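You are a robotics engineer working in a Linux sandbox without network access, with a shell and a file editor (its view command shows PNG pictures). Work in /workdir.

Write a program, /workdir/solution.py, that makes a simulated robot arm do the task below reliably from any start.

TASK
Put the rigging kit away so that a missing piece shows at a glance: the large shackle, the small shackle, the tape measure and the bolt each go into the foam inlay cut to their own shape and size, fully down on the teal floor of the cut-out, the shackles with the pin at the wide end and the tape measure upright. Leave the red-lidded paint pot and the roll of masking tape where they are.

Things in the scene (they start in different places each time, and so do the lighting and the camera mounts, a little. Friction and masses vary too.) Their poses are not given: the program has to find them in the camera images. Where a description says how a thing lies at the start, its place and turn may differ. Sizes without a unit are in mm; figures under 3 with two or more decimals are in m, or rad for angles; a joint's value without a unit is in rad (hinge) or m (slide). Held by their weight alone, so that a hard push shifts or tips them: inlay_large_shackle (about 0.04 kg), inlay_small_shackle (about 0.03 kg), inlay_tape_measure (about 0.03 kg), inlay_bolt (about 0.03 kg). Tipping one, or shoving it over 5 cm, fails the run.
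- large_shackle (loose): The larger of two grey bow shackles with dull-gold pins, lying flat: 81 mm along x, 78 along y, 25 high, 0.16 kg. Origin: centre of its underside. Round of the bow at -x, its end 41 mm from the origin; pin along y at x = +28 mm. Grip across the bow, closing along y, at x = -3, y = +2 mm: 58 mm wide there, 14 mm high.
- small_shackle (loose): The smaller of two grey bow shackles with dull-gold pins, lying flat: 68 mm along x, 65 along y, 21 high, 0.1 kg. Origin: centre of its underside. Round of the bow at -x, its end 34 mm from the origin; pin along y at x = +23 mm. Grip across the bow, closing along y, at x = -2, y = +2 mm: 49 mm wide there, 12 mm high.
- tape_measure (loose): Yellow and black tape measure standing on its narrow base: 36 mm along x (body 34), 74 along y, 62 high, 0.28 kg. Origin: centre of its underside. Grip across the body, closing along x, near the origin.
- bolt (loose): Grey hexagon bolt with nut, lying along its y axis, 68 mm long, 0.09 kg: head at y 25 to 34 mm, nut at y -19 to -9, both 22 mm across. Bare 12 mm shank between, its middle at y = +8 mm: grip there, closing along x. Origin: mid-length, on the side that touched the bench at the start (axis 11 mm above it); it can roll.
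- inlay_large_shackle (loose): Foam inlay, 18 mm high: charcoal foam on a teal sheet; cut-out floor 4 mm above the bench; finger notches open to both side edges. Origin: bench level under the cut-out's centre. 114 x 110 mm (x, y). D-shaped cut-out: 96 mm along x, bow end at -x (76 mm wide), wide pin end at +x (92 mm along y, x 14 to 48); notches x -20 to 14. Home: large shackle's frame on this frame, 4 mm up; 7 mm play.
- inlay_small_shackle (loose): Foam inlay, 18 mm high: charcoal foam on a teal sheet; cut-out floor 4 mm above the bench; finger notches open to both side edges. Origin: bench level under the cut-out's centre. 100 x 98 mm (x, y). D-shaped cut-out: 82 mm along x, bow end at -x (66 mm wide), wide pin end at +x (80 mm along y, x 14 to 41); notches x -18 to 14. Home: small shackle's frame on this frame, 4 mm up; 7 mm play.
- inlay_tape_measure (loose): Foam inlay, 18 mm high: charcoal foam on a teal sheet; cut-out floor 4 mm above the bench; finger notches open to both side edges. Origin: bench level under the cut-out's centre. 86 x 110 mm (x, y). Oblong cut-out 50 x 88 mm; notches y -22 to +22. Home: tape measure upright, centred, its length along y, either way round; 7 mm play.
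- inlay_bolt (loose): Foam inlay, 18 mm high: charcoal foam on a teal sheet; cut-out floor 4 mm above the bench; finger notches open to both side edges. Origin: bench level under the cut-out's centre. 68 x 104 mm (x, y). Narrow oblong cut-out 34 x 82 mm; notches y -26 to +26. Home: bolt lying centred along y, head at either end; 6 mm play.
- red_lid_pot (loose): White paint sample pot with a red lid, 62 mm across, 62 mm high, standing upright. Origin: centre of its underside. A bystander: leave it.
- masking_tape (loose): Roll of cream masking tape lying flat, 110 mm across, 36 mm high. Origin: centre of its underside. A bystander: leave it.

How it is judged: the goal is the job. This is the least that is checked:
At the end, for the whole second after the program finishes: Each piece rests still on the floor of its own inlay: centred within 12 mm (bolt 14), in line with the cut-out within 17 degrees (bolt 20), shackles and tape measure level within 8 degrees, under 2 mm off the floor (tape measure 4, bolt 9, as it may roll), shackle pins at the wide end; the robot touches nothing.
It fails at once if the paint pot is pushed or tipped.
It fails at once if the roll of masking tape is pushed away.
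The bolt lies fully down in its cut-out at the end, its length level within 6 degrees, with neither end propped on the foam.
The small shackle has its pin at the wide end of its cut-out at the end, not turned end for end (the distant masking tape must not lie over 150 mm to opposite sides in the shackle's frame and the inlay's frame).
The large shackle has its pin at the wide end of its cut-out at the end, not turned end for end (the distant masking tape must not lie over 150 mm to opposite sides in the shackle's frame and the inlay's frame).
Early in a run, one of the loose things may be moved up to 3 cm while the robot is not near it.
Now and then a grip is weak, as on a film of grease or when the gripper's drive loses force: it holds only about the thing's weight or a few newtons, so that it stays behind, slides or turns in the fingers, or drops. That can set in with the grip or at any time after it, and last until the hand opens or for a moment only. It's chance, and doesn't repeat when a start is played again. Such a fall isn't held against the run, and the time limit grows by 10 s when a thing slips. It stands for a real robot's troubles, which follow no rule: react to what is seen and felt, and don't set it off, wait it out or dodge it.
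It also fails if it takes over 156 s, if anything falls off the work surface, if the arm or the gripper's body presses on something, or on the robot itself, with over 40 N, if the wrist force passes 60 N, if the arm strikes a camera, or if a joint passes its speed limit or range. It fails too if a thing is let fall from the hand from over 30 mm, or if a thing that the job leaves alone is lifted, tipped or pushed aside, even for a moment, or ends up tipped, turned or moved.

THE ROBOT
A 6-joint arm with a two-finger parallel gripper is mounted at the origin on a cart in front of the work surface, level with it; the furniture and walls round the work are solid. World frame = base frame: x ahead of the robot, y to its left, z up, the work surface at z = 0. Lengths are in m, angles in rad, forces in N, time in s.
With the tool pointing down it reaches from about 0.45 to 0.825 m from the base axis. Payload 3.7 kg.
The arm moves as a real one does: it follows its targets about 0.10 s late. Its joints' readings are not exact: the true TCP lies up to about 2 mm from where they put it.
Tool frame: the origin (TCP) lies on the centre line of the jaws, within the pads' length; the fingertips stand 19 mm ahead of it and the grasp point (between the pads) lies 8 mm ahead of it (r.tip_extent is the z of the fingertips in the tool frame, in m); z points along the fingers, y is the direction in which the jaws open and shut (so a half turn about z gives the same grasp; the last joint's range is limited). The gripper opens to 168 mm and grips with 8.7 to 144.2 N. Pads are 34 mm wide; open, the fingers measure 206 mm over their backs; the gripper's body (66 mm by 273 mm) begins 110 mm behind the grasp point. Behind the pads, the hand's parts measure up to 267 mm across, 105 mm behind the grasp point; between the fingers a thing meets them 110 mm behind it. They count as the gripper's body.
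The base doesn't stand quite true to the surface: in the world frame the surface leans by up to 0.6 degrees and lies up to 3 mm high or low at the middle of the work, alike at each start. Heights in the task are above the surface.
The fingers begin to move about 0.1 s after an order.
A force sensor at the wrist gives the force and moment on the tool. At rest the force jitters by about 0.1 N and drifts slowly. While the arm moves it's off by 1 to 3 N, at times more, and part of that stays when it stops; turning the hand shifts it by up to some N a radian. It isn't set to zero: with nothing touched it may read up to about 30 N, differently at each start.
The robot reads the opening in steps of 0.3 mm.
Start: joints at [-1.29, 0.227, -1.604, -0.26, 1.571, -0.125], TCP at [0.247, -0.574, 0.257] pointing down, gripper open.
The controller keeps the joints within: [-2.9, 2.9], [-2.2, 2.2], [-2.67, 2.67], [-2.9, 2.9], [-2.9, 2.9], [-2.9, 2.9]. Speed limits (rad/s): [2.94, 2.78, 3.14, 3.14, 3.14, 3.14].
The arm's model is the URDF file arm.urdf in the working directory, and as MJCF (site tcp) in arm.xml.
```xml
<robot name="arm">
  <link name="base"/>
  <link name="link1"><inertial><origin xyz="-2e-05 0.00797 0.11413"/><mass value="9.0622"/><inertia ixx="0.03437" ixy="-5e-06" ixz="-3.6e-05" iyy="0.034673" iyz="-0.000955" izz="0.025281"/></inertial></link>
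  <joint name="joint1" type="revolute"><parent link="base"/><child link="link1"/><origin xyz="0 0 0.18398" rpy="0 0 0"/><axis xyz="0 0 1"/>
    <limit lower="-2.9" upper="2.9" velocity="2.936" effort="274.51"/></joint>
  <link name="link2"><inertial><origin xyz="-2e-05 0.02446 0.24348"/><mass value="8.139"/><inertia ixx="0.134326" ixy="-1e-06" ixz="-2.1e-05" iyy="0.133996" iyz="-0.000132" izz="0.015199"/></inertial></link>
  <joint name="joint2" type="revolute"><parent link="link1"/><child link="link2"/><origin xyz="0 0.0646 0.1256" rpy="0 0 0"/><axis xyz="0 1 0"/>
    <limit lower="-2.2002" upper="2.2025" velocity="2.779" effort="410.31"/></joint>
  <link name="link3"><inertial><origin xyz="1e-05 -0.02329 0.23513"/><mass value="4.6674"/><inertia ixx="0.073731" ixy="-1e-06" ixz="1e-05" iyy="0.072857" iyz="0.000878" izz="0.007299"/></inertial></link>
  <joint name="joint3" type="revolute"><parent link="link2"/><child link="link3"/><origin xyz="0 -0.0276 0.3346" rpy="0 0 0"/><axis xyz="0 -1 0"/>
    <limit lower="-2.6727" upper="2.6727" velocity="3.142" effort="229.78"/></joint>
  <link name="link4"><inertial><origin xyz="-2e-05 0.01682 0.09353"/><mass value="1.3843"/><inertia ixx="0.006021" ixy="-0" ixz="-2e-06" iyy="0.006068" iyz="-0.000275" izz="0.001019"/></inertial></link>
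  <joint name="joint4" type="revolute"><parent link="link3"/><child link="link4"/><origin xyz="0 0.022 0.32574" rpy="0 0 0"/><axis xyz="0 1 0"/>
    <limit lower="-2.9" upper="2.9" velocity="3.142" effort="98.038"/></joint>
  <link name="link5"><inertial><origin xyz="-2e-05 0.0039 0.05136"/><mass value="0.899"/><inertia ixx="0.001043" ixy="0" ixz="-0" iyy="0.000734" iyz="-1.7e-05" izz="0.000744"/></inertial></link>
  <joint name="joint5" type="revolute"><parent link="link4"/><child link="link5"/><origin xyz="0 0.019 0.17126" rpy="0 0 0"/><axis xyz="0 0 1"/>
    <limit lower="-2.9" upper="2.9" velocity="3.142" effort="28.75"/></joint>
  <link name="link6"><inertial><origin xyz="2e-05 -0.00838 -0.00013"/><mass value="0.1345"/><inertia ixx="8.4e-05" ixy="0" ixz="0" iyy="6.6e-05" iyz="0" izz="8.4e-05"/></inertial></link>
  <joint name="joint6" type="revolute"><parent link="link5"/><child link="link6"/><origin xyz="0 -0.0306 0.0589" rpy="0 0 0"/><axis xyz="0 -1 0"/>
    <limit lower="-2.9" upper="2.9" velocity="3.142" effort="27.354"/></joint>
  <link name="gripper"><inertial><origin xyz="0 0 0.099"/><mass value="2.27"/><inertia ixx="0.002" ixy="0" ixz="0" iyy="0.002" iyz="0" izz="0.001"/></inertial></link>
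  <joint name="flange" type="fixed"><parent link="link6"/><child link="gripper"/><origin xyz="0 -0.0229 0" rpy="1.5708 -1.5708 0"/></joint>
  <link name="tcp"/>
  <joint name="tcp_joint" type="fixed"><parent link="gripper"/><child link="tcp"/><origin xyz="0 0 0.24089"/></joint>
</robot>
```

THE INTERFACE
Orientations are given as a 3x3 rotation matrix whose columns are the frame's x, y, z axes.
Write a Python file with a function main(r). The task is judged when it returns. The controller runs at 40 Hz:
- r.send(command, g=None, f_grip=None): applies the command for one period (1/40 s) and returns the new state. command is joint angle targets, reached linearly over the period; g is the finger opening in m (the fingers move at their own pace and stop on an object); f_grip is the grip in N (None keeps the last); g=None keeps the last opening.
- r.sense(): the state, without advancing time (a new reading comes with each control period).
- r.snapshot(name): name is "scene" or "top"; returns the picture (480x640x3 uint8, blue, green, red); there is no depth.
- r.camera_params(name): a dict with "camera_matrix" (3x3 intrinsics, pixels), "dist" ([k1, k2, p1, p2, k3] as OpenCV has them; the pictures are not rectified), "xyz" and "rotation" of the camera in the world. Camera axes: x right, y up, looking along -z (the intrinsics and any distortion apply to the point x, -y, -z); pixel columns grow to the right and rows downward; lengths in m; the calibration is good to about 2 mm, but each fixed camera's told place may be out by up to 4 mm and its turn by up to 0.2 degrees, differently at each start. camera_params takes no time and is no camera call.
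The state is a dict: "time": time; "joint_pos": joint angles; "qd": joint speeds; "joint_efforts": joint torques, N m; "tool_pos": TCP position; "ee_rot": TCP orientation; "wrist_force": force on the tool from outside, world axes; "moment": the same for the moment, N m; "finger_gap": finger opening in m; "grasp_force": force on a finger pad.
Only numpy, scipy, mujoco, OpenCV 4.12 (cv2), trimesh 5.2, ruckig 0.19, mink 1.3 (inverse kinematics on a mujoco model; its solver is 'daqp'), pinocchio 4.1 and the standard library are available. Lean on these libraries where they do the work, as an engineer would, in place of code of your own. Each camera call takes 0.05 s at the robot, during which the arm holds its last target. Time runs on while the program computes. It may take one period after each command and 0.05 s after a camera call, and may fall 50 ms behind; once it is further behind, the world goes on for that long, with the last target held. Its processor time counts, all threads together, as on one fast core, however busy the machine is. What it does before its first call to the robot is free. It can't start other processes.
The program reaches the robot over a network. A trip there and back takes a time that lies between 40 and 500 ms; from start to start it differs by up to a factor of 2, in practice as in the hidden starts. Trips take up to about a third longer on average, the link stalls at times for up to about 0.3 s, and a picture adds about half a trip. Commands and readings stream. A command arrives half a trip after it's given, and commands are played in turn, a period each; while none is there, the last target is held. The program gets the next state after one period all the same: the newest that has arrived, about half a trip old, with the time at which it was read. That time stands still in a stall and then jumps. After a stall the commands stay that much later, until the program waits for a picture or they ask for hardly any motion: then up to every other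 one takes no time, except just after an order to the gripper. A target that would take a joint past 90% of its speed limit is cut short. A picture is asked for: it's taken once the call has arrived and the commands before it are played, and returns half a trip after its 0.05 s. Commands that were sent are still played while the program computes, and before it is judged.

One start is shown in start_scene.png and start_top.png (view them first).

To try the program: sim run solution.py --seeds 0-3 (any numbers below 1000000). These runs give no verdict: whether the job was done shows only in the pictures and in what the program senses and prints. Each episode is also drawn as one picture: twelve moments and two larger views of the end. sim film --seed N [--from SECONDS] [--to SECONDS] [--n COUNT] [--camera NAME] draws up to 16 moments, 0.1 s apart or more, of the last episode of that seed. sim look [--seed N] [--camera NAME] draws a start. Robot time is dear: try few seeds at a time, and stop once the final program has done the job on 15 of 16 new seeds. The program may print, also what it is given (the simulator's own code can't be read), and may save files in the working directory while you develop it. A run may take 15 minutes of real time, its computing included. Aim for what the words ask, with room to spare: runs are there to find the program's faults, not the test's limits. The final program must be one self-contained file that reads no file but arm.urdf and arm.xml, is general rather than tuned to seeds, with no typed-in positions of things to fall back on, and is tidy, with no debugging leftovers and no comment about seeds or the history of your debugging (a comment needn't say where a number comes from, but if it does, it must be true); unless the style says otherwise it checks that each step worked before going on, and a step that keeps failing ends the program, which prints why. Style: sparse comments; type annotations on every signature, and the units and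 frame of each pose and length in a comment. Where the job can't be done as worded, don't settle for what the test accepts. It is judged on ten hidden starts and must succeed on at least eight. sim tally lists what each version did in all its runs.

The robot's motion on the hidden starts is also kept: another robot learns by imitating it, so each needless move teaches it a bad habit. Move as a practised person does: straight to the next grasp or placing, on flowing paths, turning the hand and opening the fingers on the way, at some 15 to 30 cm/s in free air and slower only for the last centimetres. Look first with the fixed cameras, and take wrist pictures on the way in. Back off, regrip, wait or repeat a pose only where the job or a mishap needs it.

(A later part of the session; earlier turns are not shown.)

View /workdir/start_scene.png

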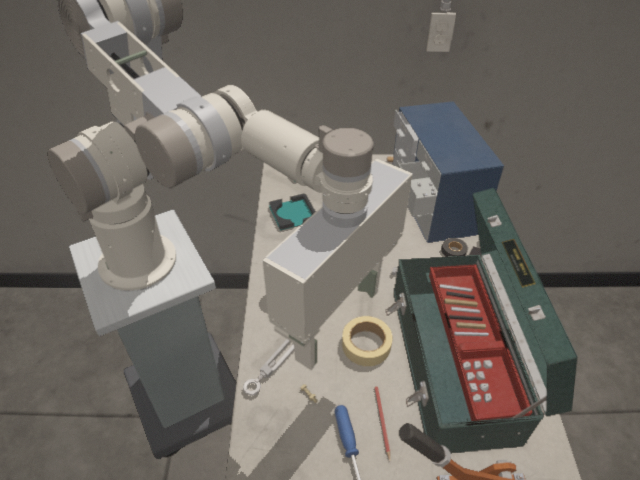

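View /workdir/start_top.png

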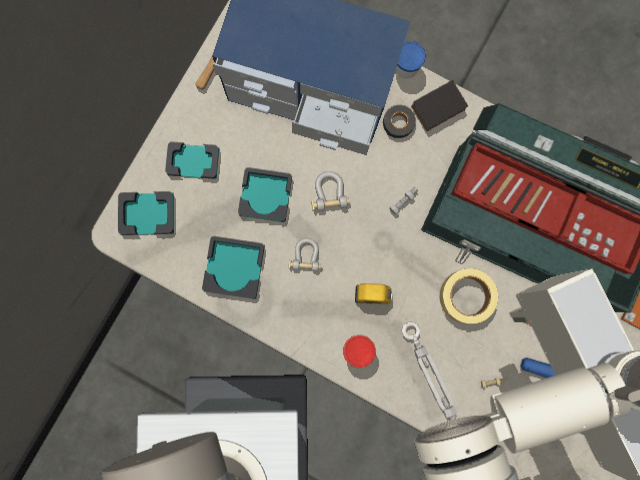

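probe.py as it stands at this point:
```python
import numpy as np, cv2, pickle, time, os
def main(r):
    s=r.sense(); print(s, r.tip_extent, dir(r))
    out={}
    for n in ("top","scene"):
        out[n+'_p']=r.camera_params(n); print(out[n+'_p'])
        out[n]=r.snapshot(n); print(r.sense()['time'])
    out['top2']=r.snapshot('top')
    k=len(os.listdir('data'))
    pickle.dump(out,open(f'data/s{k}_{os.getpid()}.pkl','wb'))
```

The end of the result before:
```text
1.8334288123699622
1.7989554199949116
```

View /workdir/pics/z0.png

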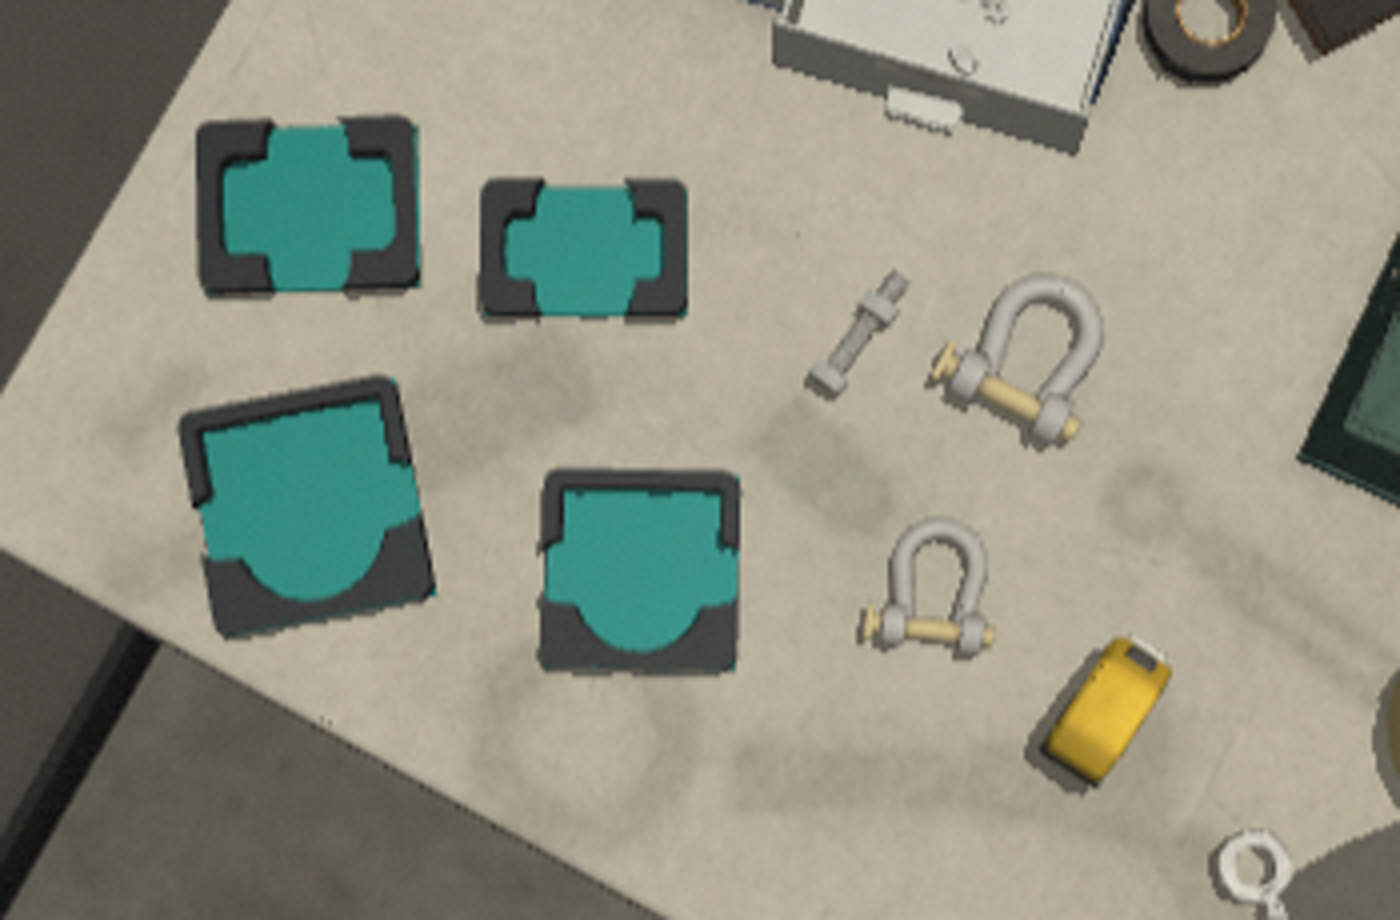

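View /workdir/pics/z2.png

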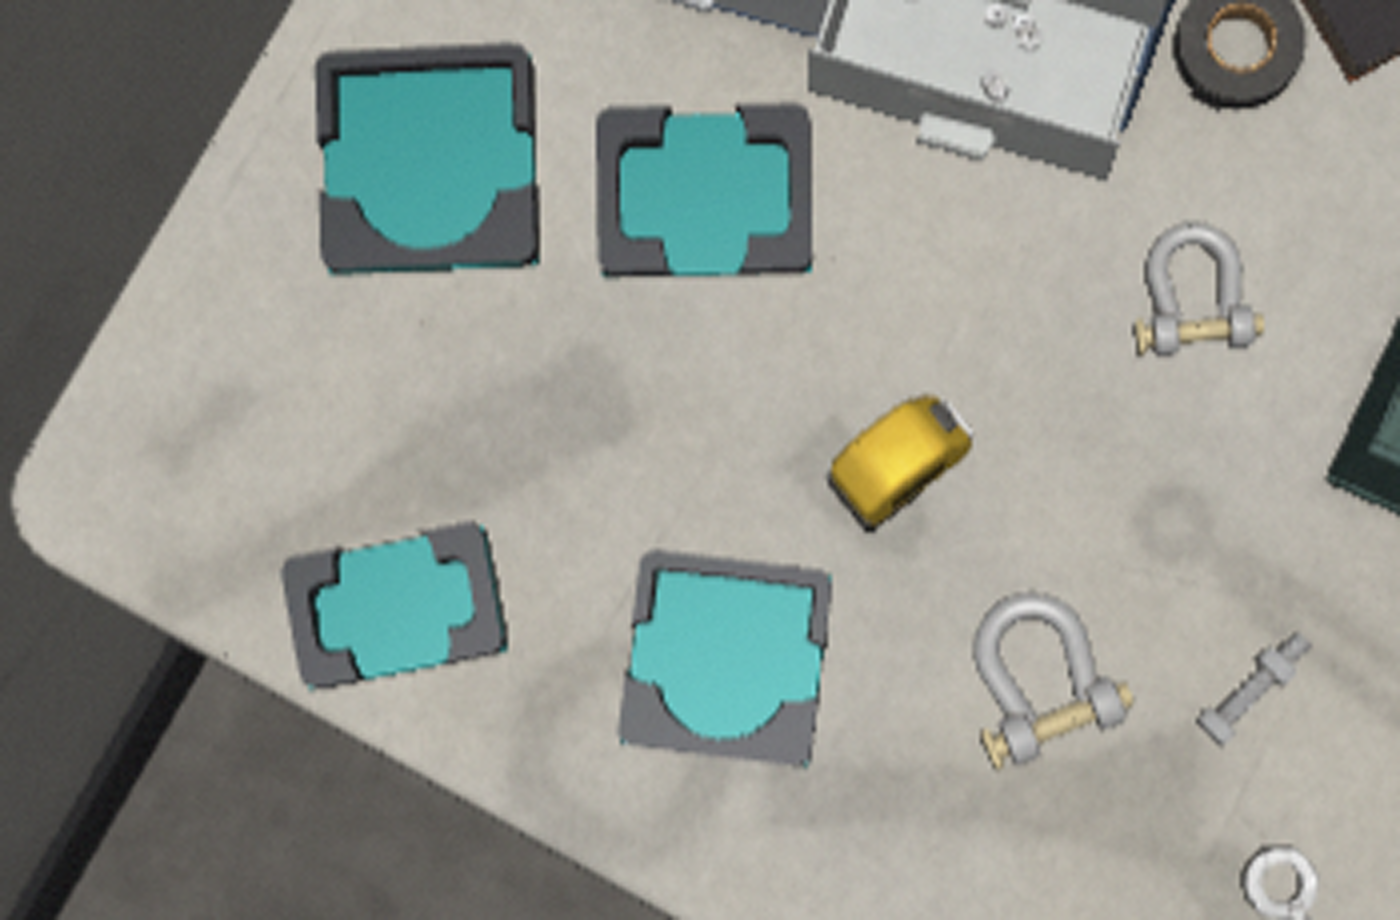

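```bash
cd /workdir; cat > devlib.py <<'E'
import numpy as np, mujoco
m=mujoco.MjModel.from_xml_path('arm.xml'); d=mujoco.MjData(m)
from scipy.spatial.transform import Rotation as Ro
def Rd(yaw): 
    c,s=np.cos(yaw),np.sin(yaw); return np.array([[c,s,0],[s,-c,0],[0,0,-1.]])
def fk(q):
    d.qpos[:]=q; mujoco.mj_kinematics(m,d); mujoco.mj_comPos(m,d); return d.site_xpos[0].copy(), d.site_xmat[0].reshape(3,3).copy()
def ik(p,R,q):
    q=q.copy(); J=np.zeros((6,6))
    for i in range(20):
        p0,R0=fk(q); e=np.r_[p-p0,Ro.from_matrix(R@R0.T).as_rotvec()]
        if abs(e).max()<1e-6: break
        mujoco.mj_jacSite(m,d,J[:3],J[3:],0); q+=np.linalg.solve(J,e)
    return q
class A:
    def __init__(s,r):
        s.r=r; s.st=r.sense(); s.q=s.st['joint_pos'].copy(); p,R=fk(s.q); s.x=np.r_[p,np.arctan2(R[1,0],R[0,0])]; s.log=[]
    def step(s,x,g=None,f=None):
        s.q=ik(x[:3],Rd(x[3]),s.q); s.x=np.array(x,float); s.st=s.r.send(s.q,g,f); s.log.append((s.x,s.st))
    def go(s,x,T=None,g=None):
        x=np.array(x,float); x0=s.x.copy(); T=T or max(np.linalg.norm((x-x0)[:3])/.25,abs(x-x0)[3]/1.2,.6); n=int(T*40)
        for i in range(1,n+1):
            u=i/n; s.step(x0+(x-x0)*(10*u**3-15*u**4+6*u**5),g)
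    def wait(s,T,g=None,f=None):
        for i in range(int(T*40)): s.step(s.x,g,f)
E
cat > probe.py <<'E'
import numpy as np, cv2, pickle, os, sys
exec(open('devlib.py').read())
def main(r):
    a=A(r); out={n:r.camera_params(n) for n in ('top','scene')}; shots=[]
    def shot(tag):
        a.wait(.4); shots.append((tag,r.snapshot('top'),r.snapshot('scene'),a.q.copy(),r.sense())); print(tag,a.q.round(2))
    shot('start'); y0=a.x[3]
    a.go([.14,-.64,.60,y0]); shot('f0')
    a.go([.14,-.64,.60,y0+1.5],g=.03); shot('f1')
    a.go([.14,-.64,.60,y0+.7],g=.03); shot('f2')
    a.go([.14,-.64,.60,y0-.7],g=.03); shot('f3')
    a.go([.45,-.35,.3,y0],g=.08)
    a.go([.52,-.25,.11,0]); shot('a')
    a.go([.52,-.25,.11,-1]); shot('b')
    a.go([.52,.0,.11,-1.57]); shot('c')
    a.go([.52,.12,.11,0]); shot('d')
    # touch the bench
    for x,y in ((.45,.0-.09),(.62,-.33),(.73,.12)):
        a.go([a.x[0],a.x[1],.13,0],g=0.0); a.go([x,y,.13,0]); a.go([x,y,.027,0]); a.wait(.5)
        f0=np.mean([l[1]['wrist_force'] for l in a.log[-8:]],0); n=len(a.log)
        while a.st['wrist_force'][2]-f0[2]<6 and a.x[2]>.010: a.step(a.x-[0,0,.0001,0])
        a.wait(.4)
        print(x,y,[(round(l[0][2]*1e3,1),round(l[1]['tool_pos'][2]*1e3,2),round(l[1]['wrist_force'][2]-f0[2],1)) for l in a.log[-32::2]])
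    a.go(a.x+[0,0,.1,0])
    out['shots']=shots; out['log']=a.log
    pickle.dump(out,open('data/g0.pkl','wb'))
E
python - <<'E'
import pickle,glob,numpy as np,cv2
d=pickle.load(open(sorted(glob.glob('/workdir/data/s*'))[0],'rb')); 
for f in sorted(glob.glob('/workdir/data/s*')):
  d=pickle.load(open(f,'rb')); c=d['top_p']; print(f,c['xyz'])
  K=c['camera_matrix']
  # metric view of bench plane, 1.25mm/px : x up, y left
  X,Y=np.meshgrid(np.arange(.95,.25,-.001),np.arange(.35,-.65,-.001),indexing='ij')
  P=(np.stack([X,Y,0*X],-1)-c['xyz'])@c['rotation']; u=K[0,0]*P[...,0]/-P[...,2]+K[0,2]; v=K[0,0]*P[...,1]/P[...,2]+K[1,2]
  im=cv2.remap(d['top'],u.astype('f4'),v.astype('f4'),1)
  for i in range(50,700,100): cv2.line(im,(0,i),(999,i),(0,0,255)); cv2.putText(im,f'{.95-i/1e3:.1f}',(0,i),0,.5,(0,255,255))
  for i in range(50,1000,100): cv2.line(im,(i,0),(i,700),(0,0,255)); cv2.putText(im,f'{.35-i/1e3:.1f}',(i,15),0,.5,(0,255,255))
  cv2.imwrite('/workdir/pics/m_'+f[-10:-8]+'.png',im)
E
ls pics
```

View /workdir/pics/m_s0.png

```text
/workdir/data/s0_975.pkl [ 0.33572213 -0.17082153  1.34224525]
/workdir/data/s1_972.pkl [ 0.33346047 -0.15937136  1.34511341]
look_1.png
look_2.png
look_3.png
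m_s0.png
m_s1.png
z0.png
z1.png
z2.png
```

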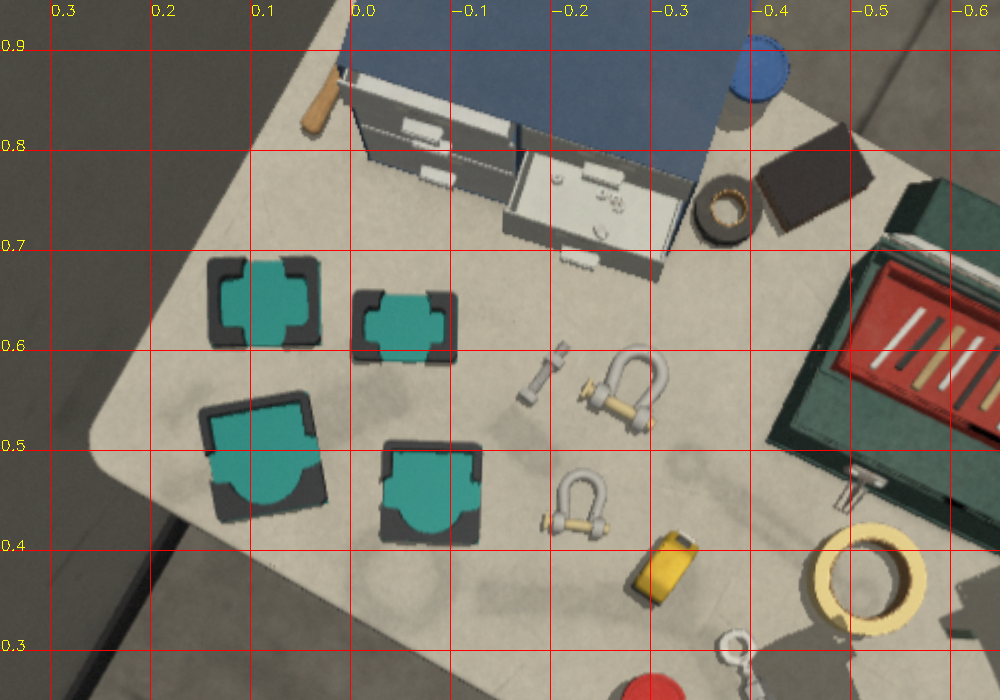

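```bash
cd /workdir; sed -i 's/for x,y in .*:$/for x,y in ((.56,.19),(.63,-.17),(.40,-.165),(.44,-.36)):/' probe.py; sim run probe.py --seeds 1; ls pics; python - <<'E'
import pickle,cv2,numpy as np
d=pickle.load(open('data/g0.pkl','rb')); S=d['shots']
cv2.imwrite('pics/a.png',np.vstack([np.hstack([s[2] for s in S[1:3]]),np.hstack([s[2] for s in S[3:5]])]))
cv2.imwrite('pics/b.png',np.vstack([np.hstack([s[1] for s in S[5:7]]),np.hstack([s[1] for s in S[7:9]])]))
cv2.imwrite('pics/c.png',np.vstack([np.hstack([s[2] for s in S[5:7]]),np.hstack([s[2] for s in S[7:9]])]))
E
```

View /workdir/pics/a.png

View /workdir/pics/b.png

View /workdir/pics/c.png

```text
seed 1: stopped at 5.92 s: the arm or the gripper's body pressed on something with over 40 N (5.92 s)
  peaks (forces smoothed over 0.04 s; joint_speed as a share of its limit): {'wrist_N': 33.01, 'joint_speed': 0.93}
  printed:
    start [-1.29  0.23 -1.61 -0.26  1.57 -0.13]
    f0 [-1.4700e+00 -5.1768e+02 -1.0304e+03 -5.1115e+02  1.5700e+00 -3.1000e-01]
    f1 [-1.47000e+00 -8.00470e+02 -1.65882e+03 -8.56780e+02  1.57000e+00
     -1.81000e+00]
seed 1 drawn, picture: /workdir/pics/film_3_1.png
1 run
film_3_1.png
look_1.png
look_2.png
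look_3.png
m_s0.png
m_s1.png
z0.png
z1.png
z2.png
Traceback (most recent call last):
  File "<stdin>", line 2, in <module>
FileNotFoundError: [Errno 2] No such file or directory: 'data/g0.pkl'
```

```text
The path /workdir/pics/a.png does not exist. Please provide a valid path.
```

```text
The path /workdir/pics/b.png does not exist. Please provide a valid path.
```

```text
The path /workdir/pics/c.png does not exist. Please provide a valid path.
```

```bash
cd /workdir; sed -i 's/\.14,-\.64,\.60/.12,-.62,.53/' probe.py; sed -i 's/^    return q$/    assert abs(e).max()<1e-4\n    return q/' devlib.py
python - <<'E'
exec(open('devlib.py').read())
q=np.array([-1.29, 0.227, -1.604, -0.26, 1.571, -0.125])
for p,y in (((.2,-.6,.4),-1.1),((.12,-.62,.53),-1.1),((.45,-.35,.3),-1.1),((.52,-.25,.11),0),((.4,-.165,.02),0),((.38,-.1,.02),0),((.38,-.1,.15),0),((.33,-.1,.02),0)):
    q=ik(np.array(p),Rd(y),q); print(q.round(2))
E
```

```text
[-1.37  0.23 -1.16  0.18  1.57 -0.27]
[-1.5   0.48 -0.36  0.73  1.57 -0.4 ]
Traceback (most recent call last):
  File "<stdin>", line 4, in <module>
  File "<string>", line 14, in ik
AssertionError
```

```bash
cd /workdir; sed -i 's/\.12,-\.62,\.53/.12,-.62,.51/' probe.py
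cat > dry.py <<'E'
import sys,numpy as np
exec(open('devlib.py').read())
class R:
    q=np.array([-1.29, 0.227, -1.604, -0.26, 1.571, -0.125]); v=0
    def sense(s): return dict(joint_pos=s.q,tool_pos=fk(s.q)[0],wrist_force=np.zeros(3))
    def send(s,q,g,f): s.v=max(s.v,abs(q-s.q).max()*40); s.q=q; return s.sense()
    def snapshot(s,n): return 0
    def camera_params(s,n): return 0
import probe; r=R(); probe.main(r); print(r.v)
E
python dry.py | cut -c1-100 && sim run probe.py --seeds 1;  python - <<'E'
import pickle,cv2,numpy as np
d=pickle.load(open('data/g0.pkl','rb')); S=d['shots']
cv2.imwrite('pics/a.png',np.vstack([np.hstack([s[2] for s in S[1:3]]),np.hstack([s[2] for s in S[3:5]])]))
cv2.imwrite('pics/b.png',np.vstack([np.hstack([s[1] for s in S[5:7]]),np.hstack([s[1] for s in S[7:9]])]))
cv2.imwrite('pics/c.png',np.vstack([np.hstack([s[2] for s in S[5:7]]),np.hstack([s[2] for s in S[7:9]])]))
E
```

View /workdir/pics/a.png

View /workdir/pics/b.png

View /workdir/pics/c.png

```text
start [-1.29  0.23 -1.6  -0.26  1.57 -0.12]
f0 [-1.5   0.4  -0.57  0.61  1.57 -0.34]
f1 [-1.5   0.4  -0.57  0.61  1.57 -1.84]
f2 [-1.5   0.4  -0.57  0.61  1.57 -1.04]
f3 [-1.5   0.4  -0.57  0.61  1.57  0.36]
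a [-0.58  0.32 -2.01 -0.75  1.57 -0.58]
b [-0.58  0.32 -2.01 -0.75  1.57  0.42]
c [-0.15  0.17 -2.2  -0.8   1.57  1.42]
d [ 0.08  0.21 -2.16 -0.79  1.57  0.08]
0.56 0.19 [(np.float64(11.4), np.float64(11.4), np.float64(0.0)), (np.float64(11.2), np.float64(11.2
0.63 -0.17 [(np.float64(11.4), np.float64(11.4), np.float64(0.0)), (np.float64(11.2), np.float64(11.
0.4 -0.165 [(np.float64(11.4), np.float64(11.4), np.float64(0.0)), (np.float64(11.2), np.float64(11.
0.44 -0.36 [(np.float64(11.4), np.float64(11.4), np.float64(0.0)), (np.float64(11.2), np.float64(11.
2.298605863115881
seed 1: stopped at 20.03 s: the arm or the gripper's body pressed on something with over 40 N (gripper body/arm wrist3 on wall_x0_c0) (20.03 s)
  peaks (forces smoothed over 0.04 s; joint_speed as a share of its limit): {'wrist_N': 70.1, 'joint_speed': 0.71}
  printed:
    start [-1.29  0.23 -1.61 -0.26  1.57 -0.13]
    f0 [-1.5   0.4  -0.57  0.61  1.57 -0.34]
    f1 [-1.5   0.4  -0.57  0.61  1.57 -1.84]
    f2 [-1.5   0.4  -0.57  0.61  1.57 -1.04]
    f3 [-1.5   0.4  -0.57  0.61  1.57  0.36]
    a [-0.58  0.32 -2.01 -0.75  1.57 -0.58]
    b [-0.58  0.32 -2.01 -0.75  1.57  0.42]
    c [-0.15  0.17 -2.2  -0.8   1.57  1.42]
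    d [ 0.08  0.21 -2.16 -0.79  1.57  0.08]
seed 1 drawn, picture: /workdir/pics/film_4_1.png
1 run
[ WARN:0@0.028] global loadsave.cpp:1063 imwrite_ Unsupported depth image for selected encoder is fallbacked to CV_8U.
```

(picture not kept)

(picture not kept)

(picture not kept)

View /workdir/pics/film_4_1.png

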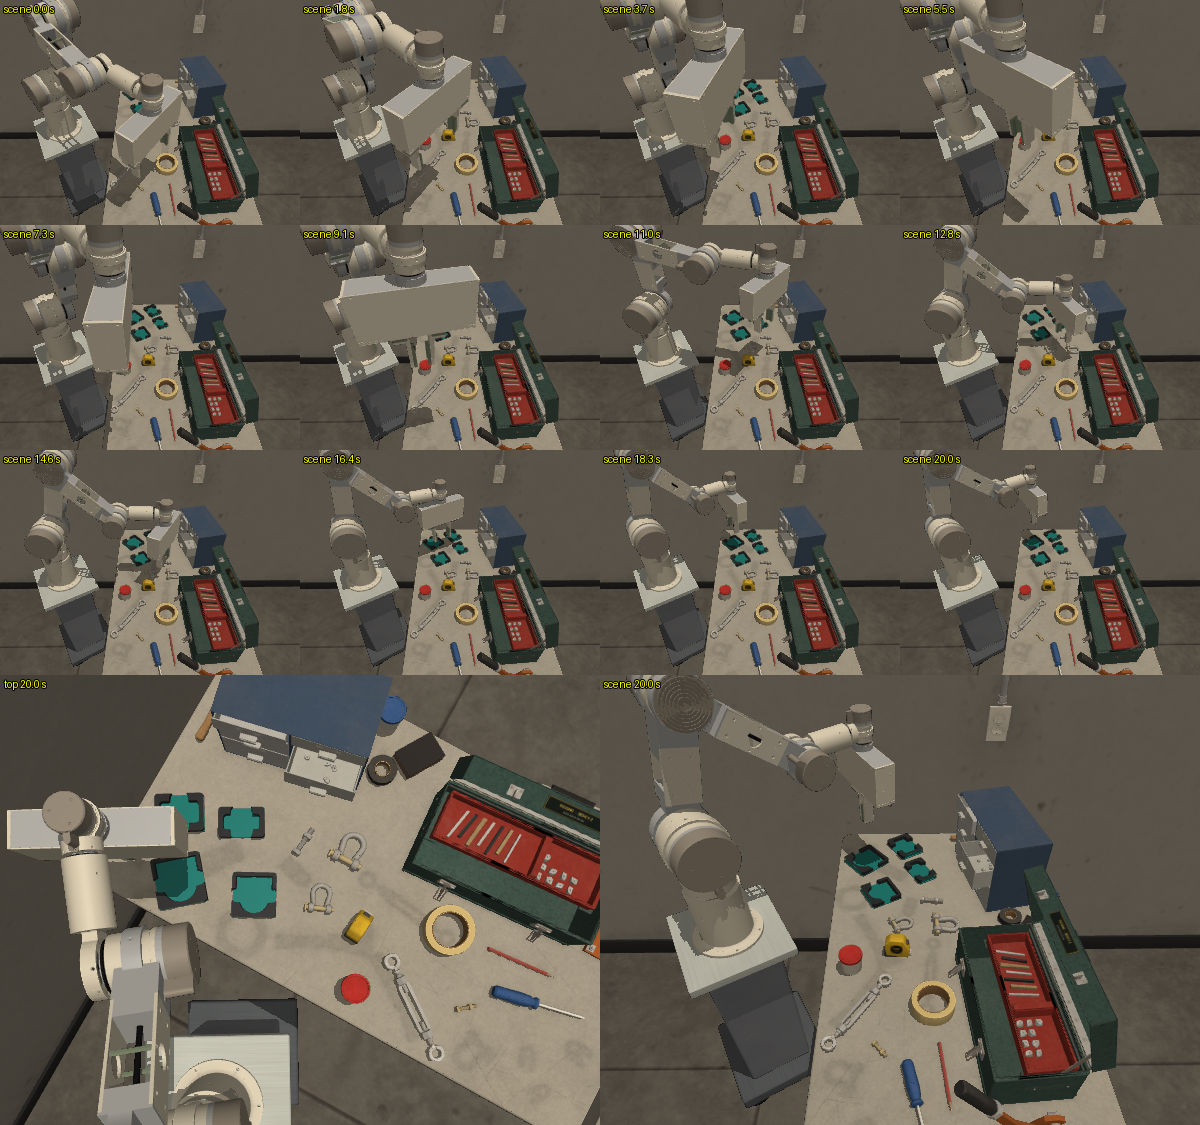

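```bash
cd /workdir; python - <<'E'
s=open('probe.py').read()
s=s.replace("print(tag,a.q.round(2))","out['shots']=shots; pickle.dump(out,open('data/g0.pkl','wb'))")
s=s.replace("((.56,.19),(.63,-.17),(.40,-.165),(.44,-.36))","((.575,.03),(.63,-.16),(.40,-.165),(.44,-.36))")
s=s.replace("    # touch the bench","""    a.wait(.3); f0=np.mean([l[1]['wrist_force'] for l in a.log[-8:]],0); n=np.array([.5,.866,0,0])
    a.go(a.x+.02*n); a.wait(.3); f0=np.mean([l[1]['wrist_force'] for l in a.log[-8:]],0)
    for i in range(250):
        if np.linalg.norm(a.st['wrist_force']-f0)>5: break
        a.step(a.x+n*.00015)
    print('wall',[(l[0][:2].round(4).tolist(),(l[1]['wrist_force']-f0).round(1).tolist()) for l in a.log[-6:]], a.st['tool_pos'])
    a.go(a.x-.04*n)
    # touch the bench""")
s=s.replace("(round(l[0][2]*1e3,1),round(l[1]['tool_pos'][2]*1e3,2),round(l[1]['wrist_force'][2]-f0[2],1))","'%.1f/%.2f/%.1f'%(l[0][2]*1e3,l[1]['tool_pos'][2]*1e3,l[1]['wrist_force'][2]-f0[2])")
s=s.replace("a.go([a.x[0],a.x[1],.13,0],g=0.0); a.go([x,y,.13,0])","a.go([a.x[0],a.x[1],.11,0],g=0.0); a.go([x,y,.11,0])")
open('probe.py','w').write(s)
E
cat > snap.py <<'E'
import pickle,os
def main(r):
    out={n+'_p':r.camera_params(n) for n in ('top','scene')}
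    out['top']=r.snapshot('top'); out['scene']=r.snapshot('scene')
    k='%.5f'%out['top_p']['xyz'][0]; print(k)
    pickle.dump(out,open(f'data/s_{k}.pkl','wb'))
E
sim run snap.py --seeds 2-13 | grep -v peaks | paste - - -
sim run probe.py --seeds 1;  python - <<'E'
import pickle,cv2,numpy as np
d=pickle.load(open('data/g0.pkl','rb')); S=d['shots']
cv2.imwrite('pics/a.png',np.vstack([np.hstack([s[2] for s in S[1:3]]),np.hstack([s[2] for s in S[3:5]])]))
cv2.imwrite('pics/b.png',np.vstack([np.hstack([s[1] for s in S[5:7]]),np.hstack([s[1] for s in S[7:9]])]))
cv2.imwrite('pics/c.png',np.vstack([np.hstack([s[2] for s in S[5:7]]),np.hstack([s[2] for s in S[7:9]])]))
E
```

View /workdir/pics/a.png

View /workdir/pics/b.png

View /workdir/pics/c.png

```text
seed 2: ran (1.9 s)	  printed:	    0.32013
seed 3: ran (1.97 s)	  printed:	    0.33563
seed 4: ran (1.94 s)	  printed:	    0.33751
seed 5: ran (2.05 s)	  printed:	    0.31118
seed 6: ran (2.02 s)	  printed:	    0.31985
seed 7: ran (1.83 s)	  printed:	    0.33756
seed 8: ran (1.77 s)	  printed:	    0.31014
seed 9: ran (2.02 s)	  printed:	    0.30753
seed 10: ran (1.87 s)	  printed:	    0.32363
seed 11: ran (1.76 s)	  printed:	    0.31331
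seed 12: ran (1.77 s)	  printed:	    0.31682
seed 13: ran (1.8 s)	  printed:	    0.33506
12 run		
seed 1: stopped at 29.05 s: the force at the wrist passed 60 N (29.05 s)
  peaks (forces smoothed over 0.04 s; joint_speed as a share of its limit): {'wrist_N': 60.04, 'joint_speed': 0.71}
  printed:
    wall [([0.5411, 0.1565], [0.1, -0.4, 0.2]), ([0.5412, 0.1567], [-0.0, -0.4, 0.2]), ([0.5413, 0.1568], [-0.1, -0.6, 0.2]), ([0.5413, 0.1569], [0.0, -0.6, 0.1]), ([0.5414, 0.1571], [-0.8, -1.2, 0.3]), ([0.5415, 0.1572], [-8.1, -11.0, 3.6])] [0.54070452 0.15570191 0.11000118]
seed 1 drawn, picture: /workdir/pics/film_17_1.png
1 run
```

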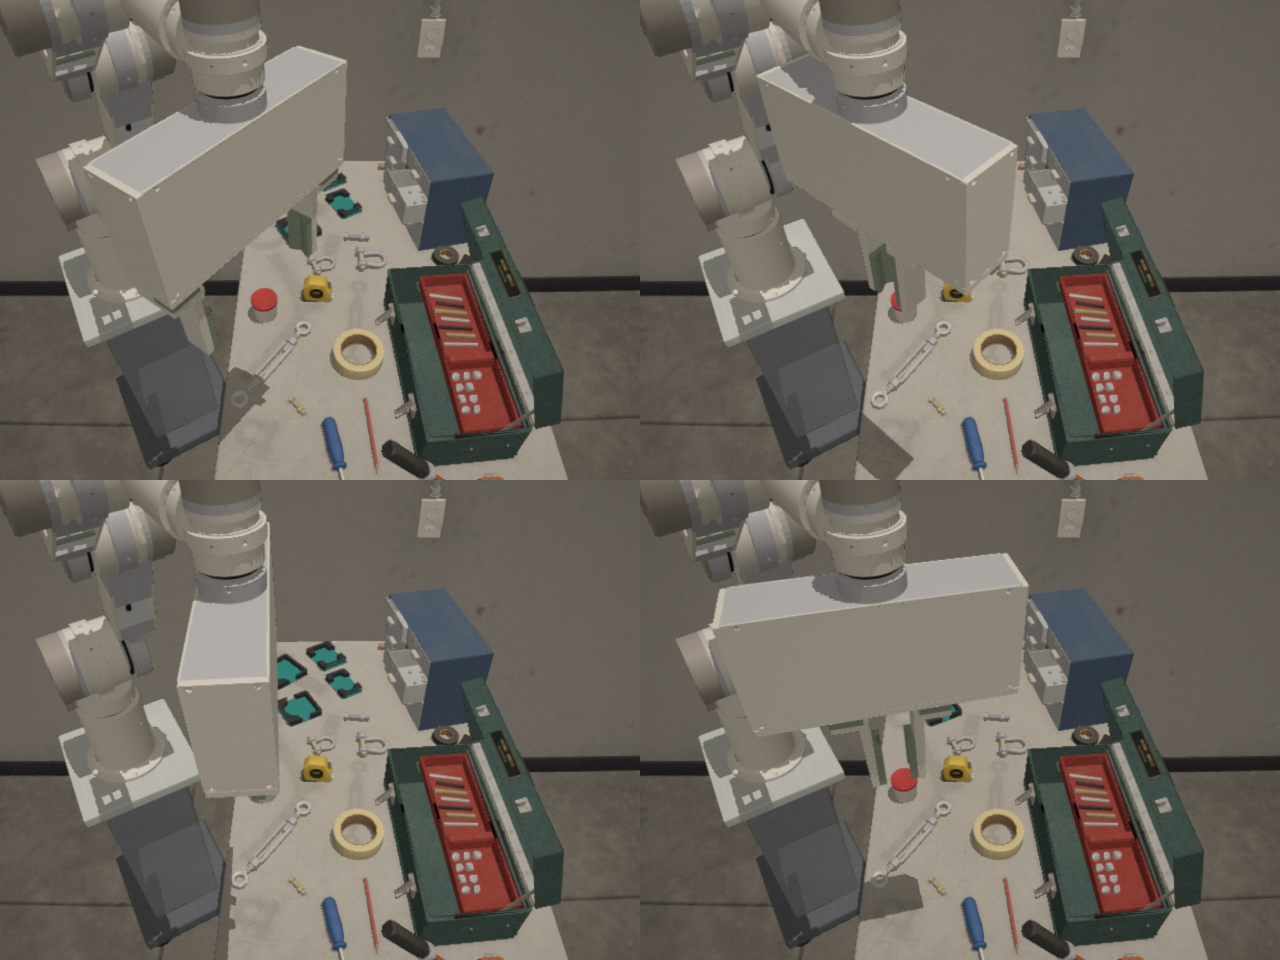

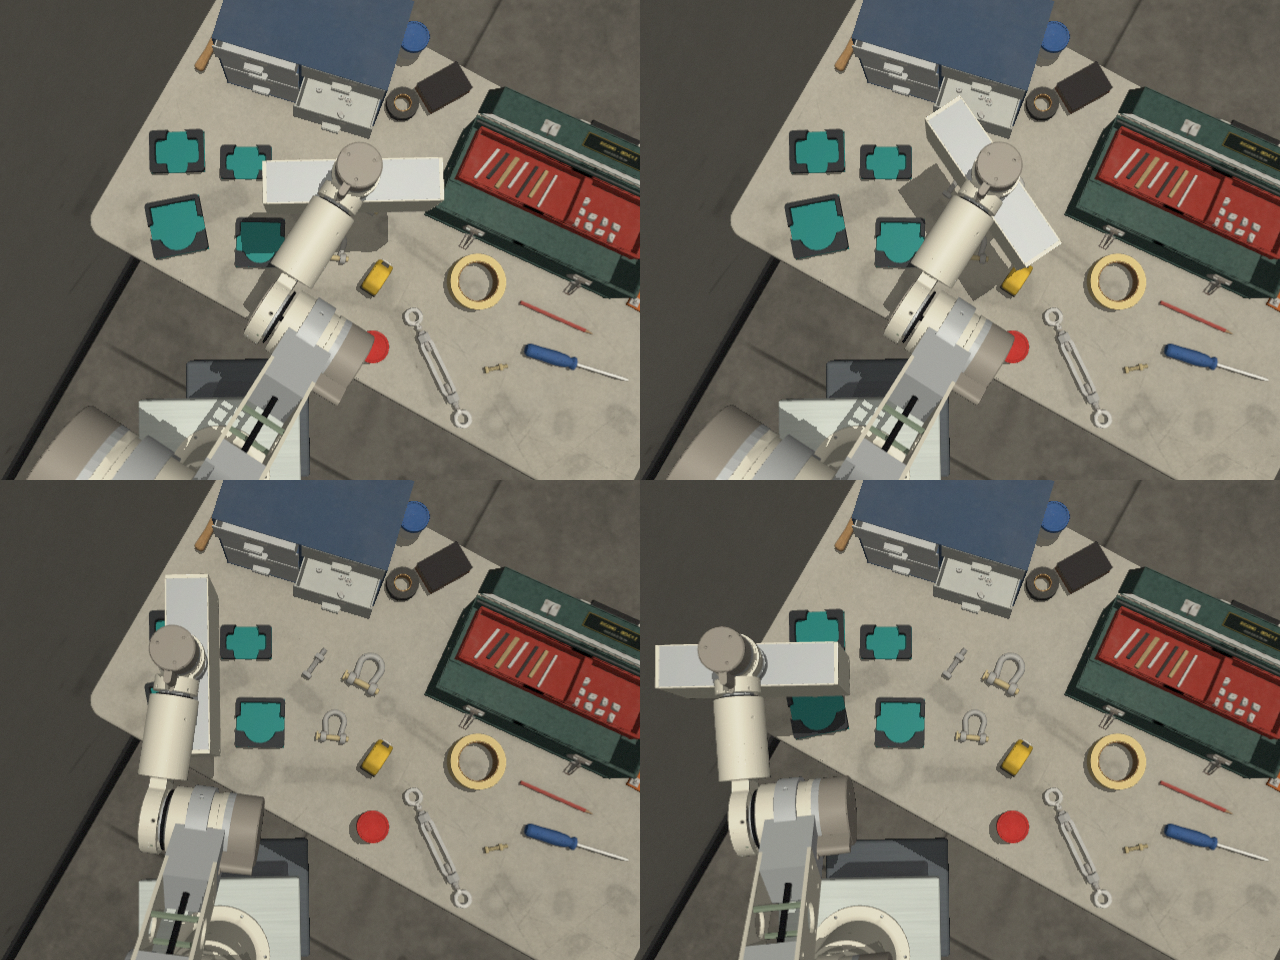

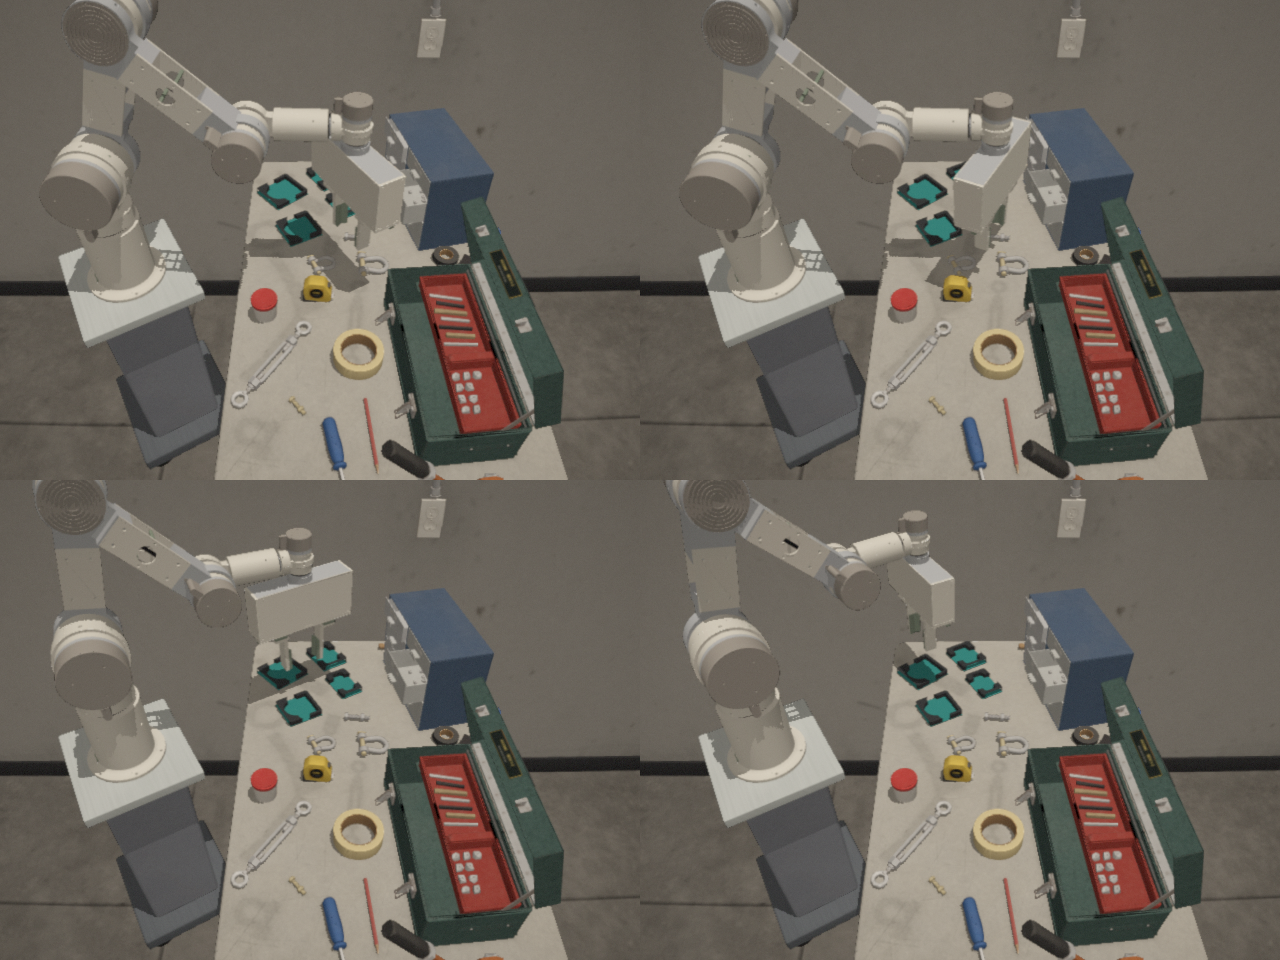

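```bash
cd /workdir; python - <<'E'
import pickle,cv2,numpy as np
d=pickle.load(open('data/g0.pkl','rb')); S=d['shots']
def z(im,x,y,w=110,h=110): return cv2.resize(im[y:y+h,x:x+w],None,fx=6,fy=6,interpolation=cv2.INTER_CUBIC)
cv2.imwrite('pics/a.png',np.vstack([np.hstack([z(S[1][2],140,260),z(S[1][2],245,170)]),np.hstack([z(S[2][2],200,200),z(S[4][2],195,210)])]))
E
```

View /workdir/pics/a.png

View /workdir/pics/film_17_1.png

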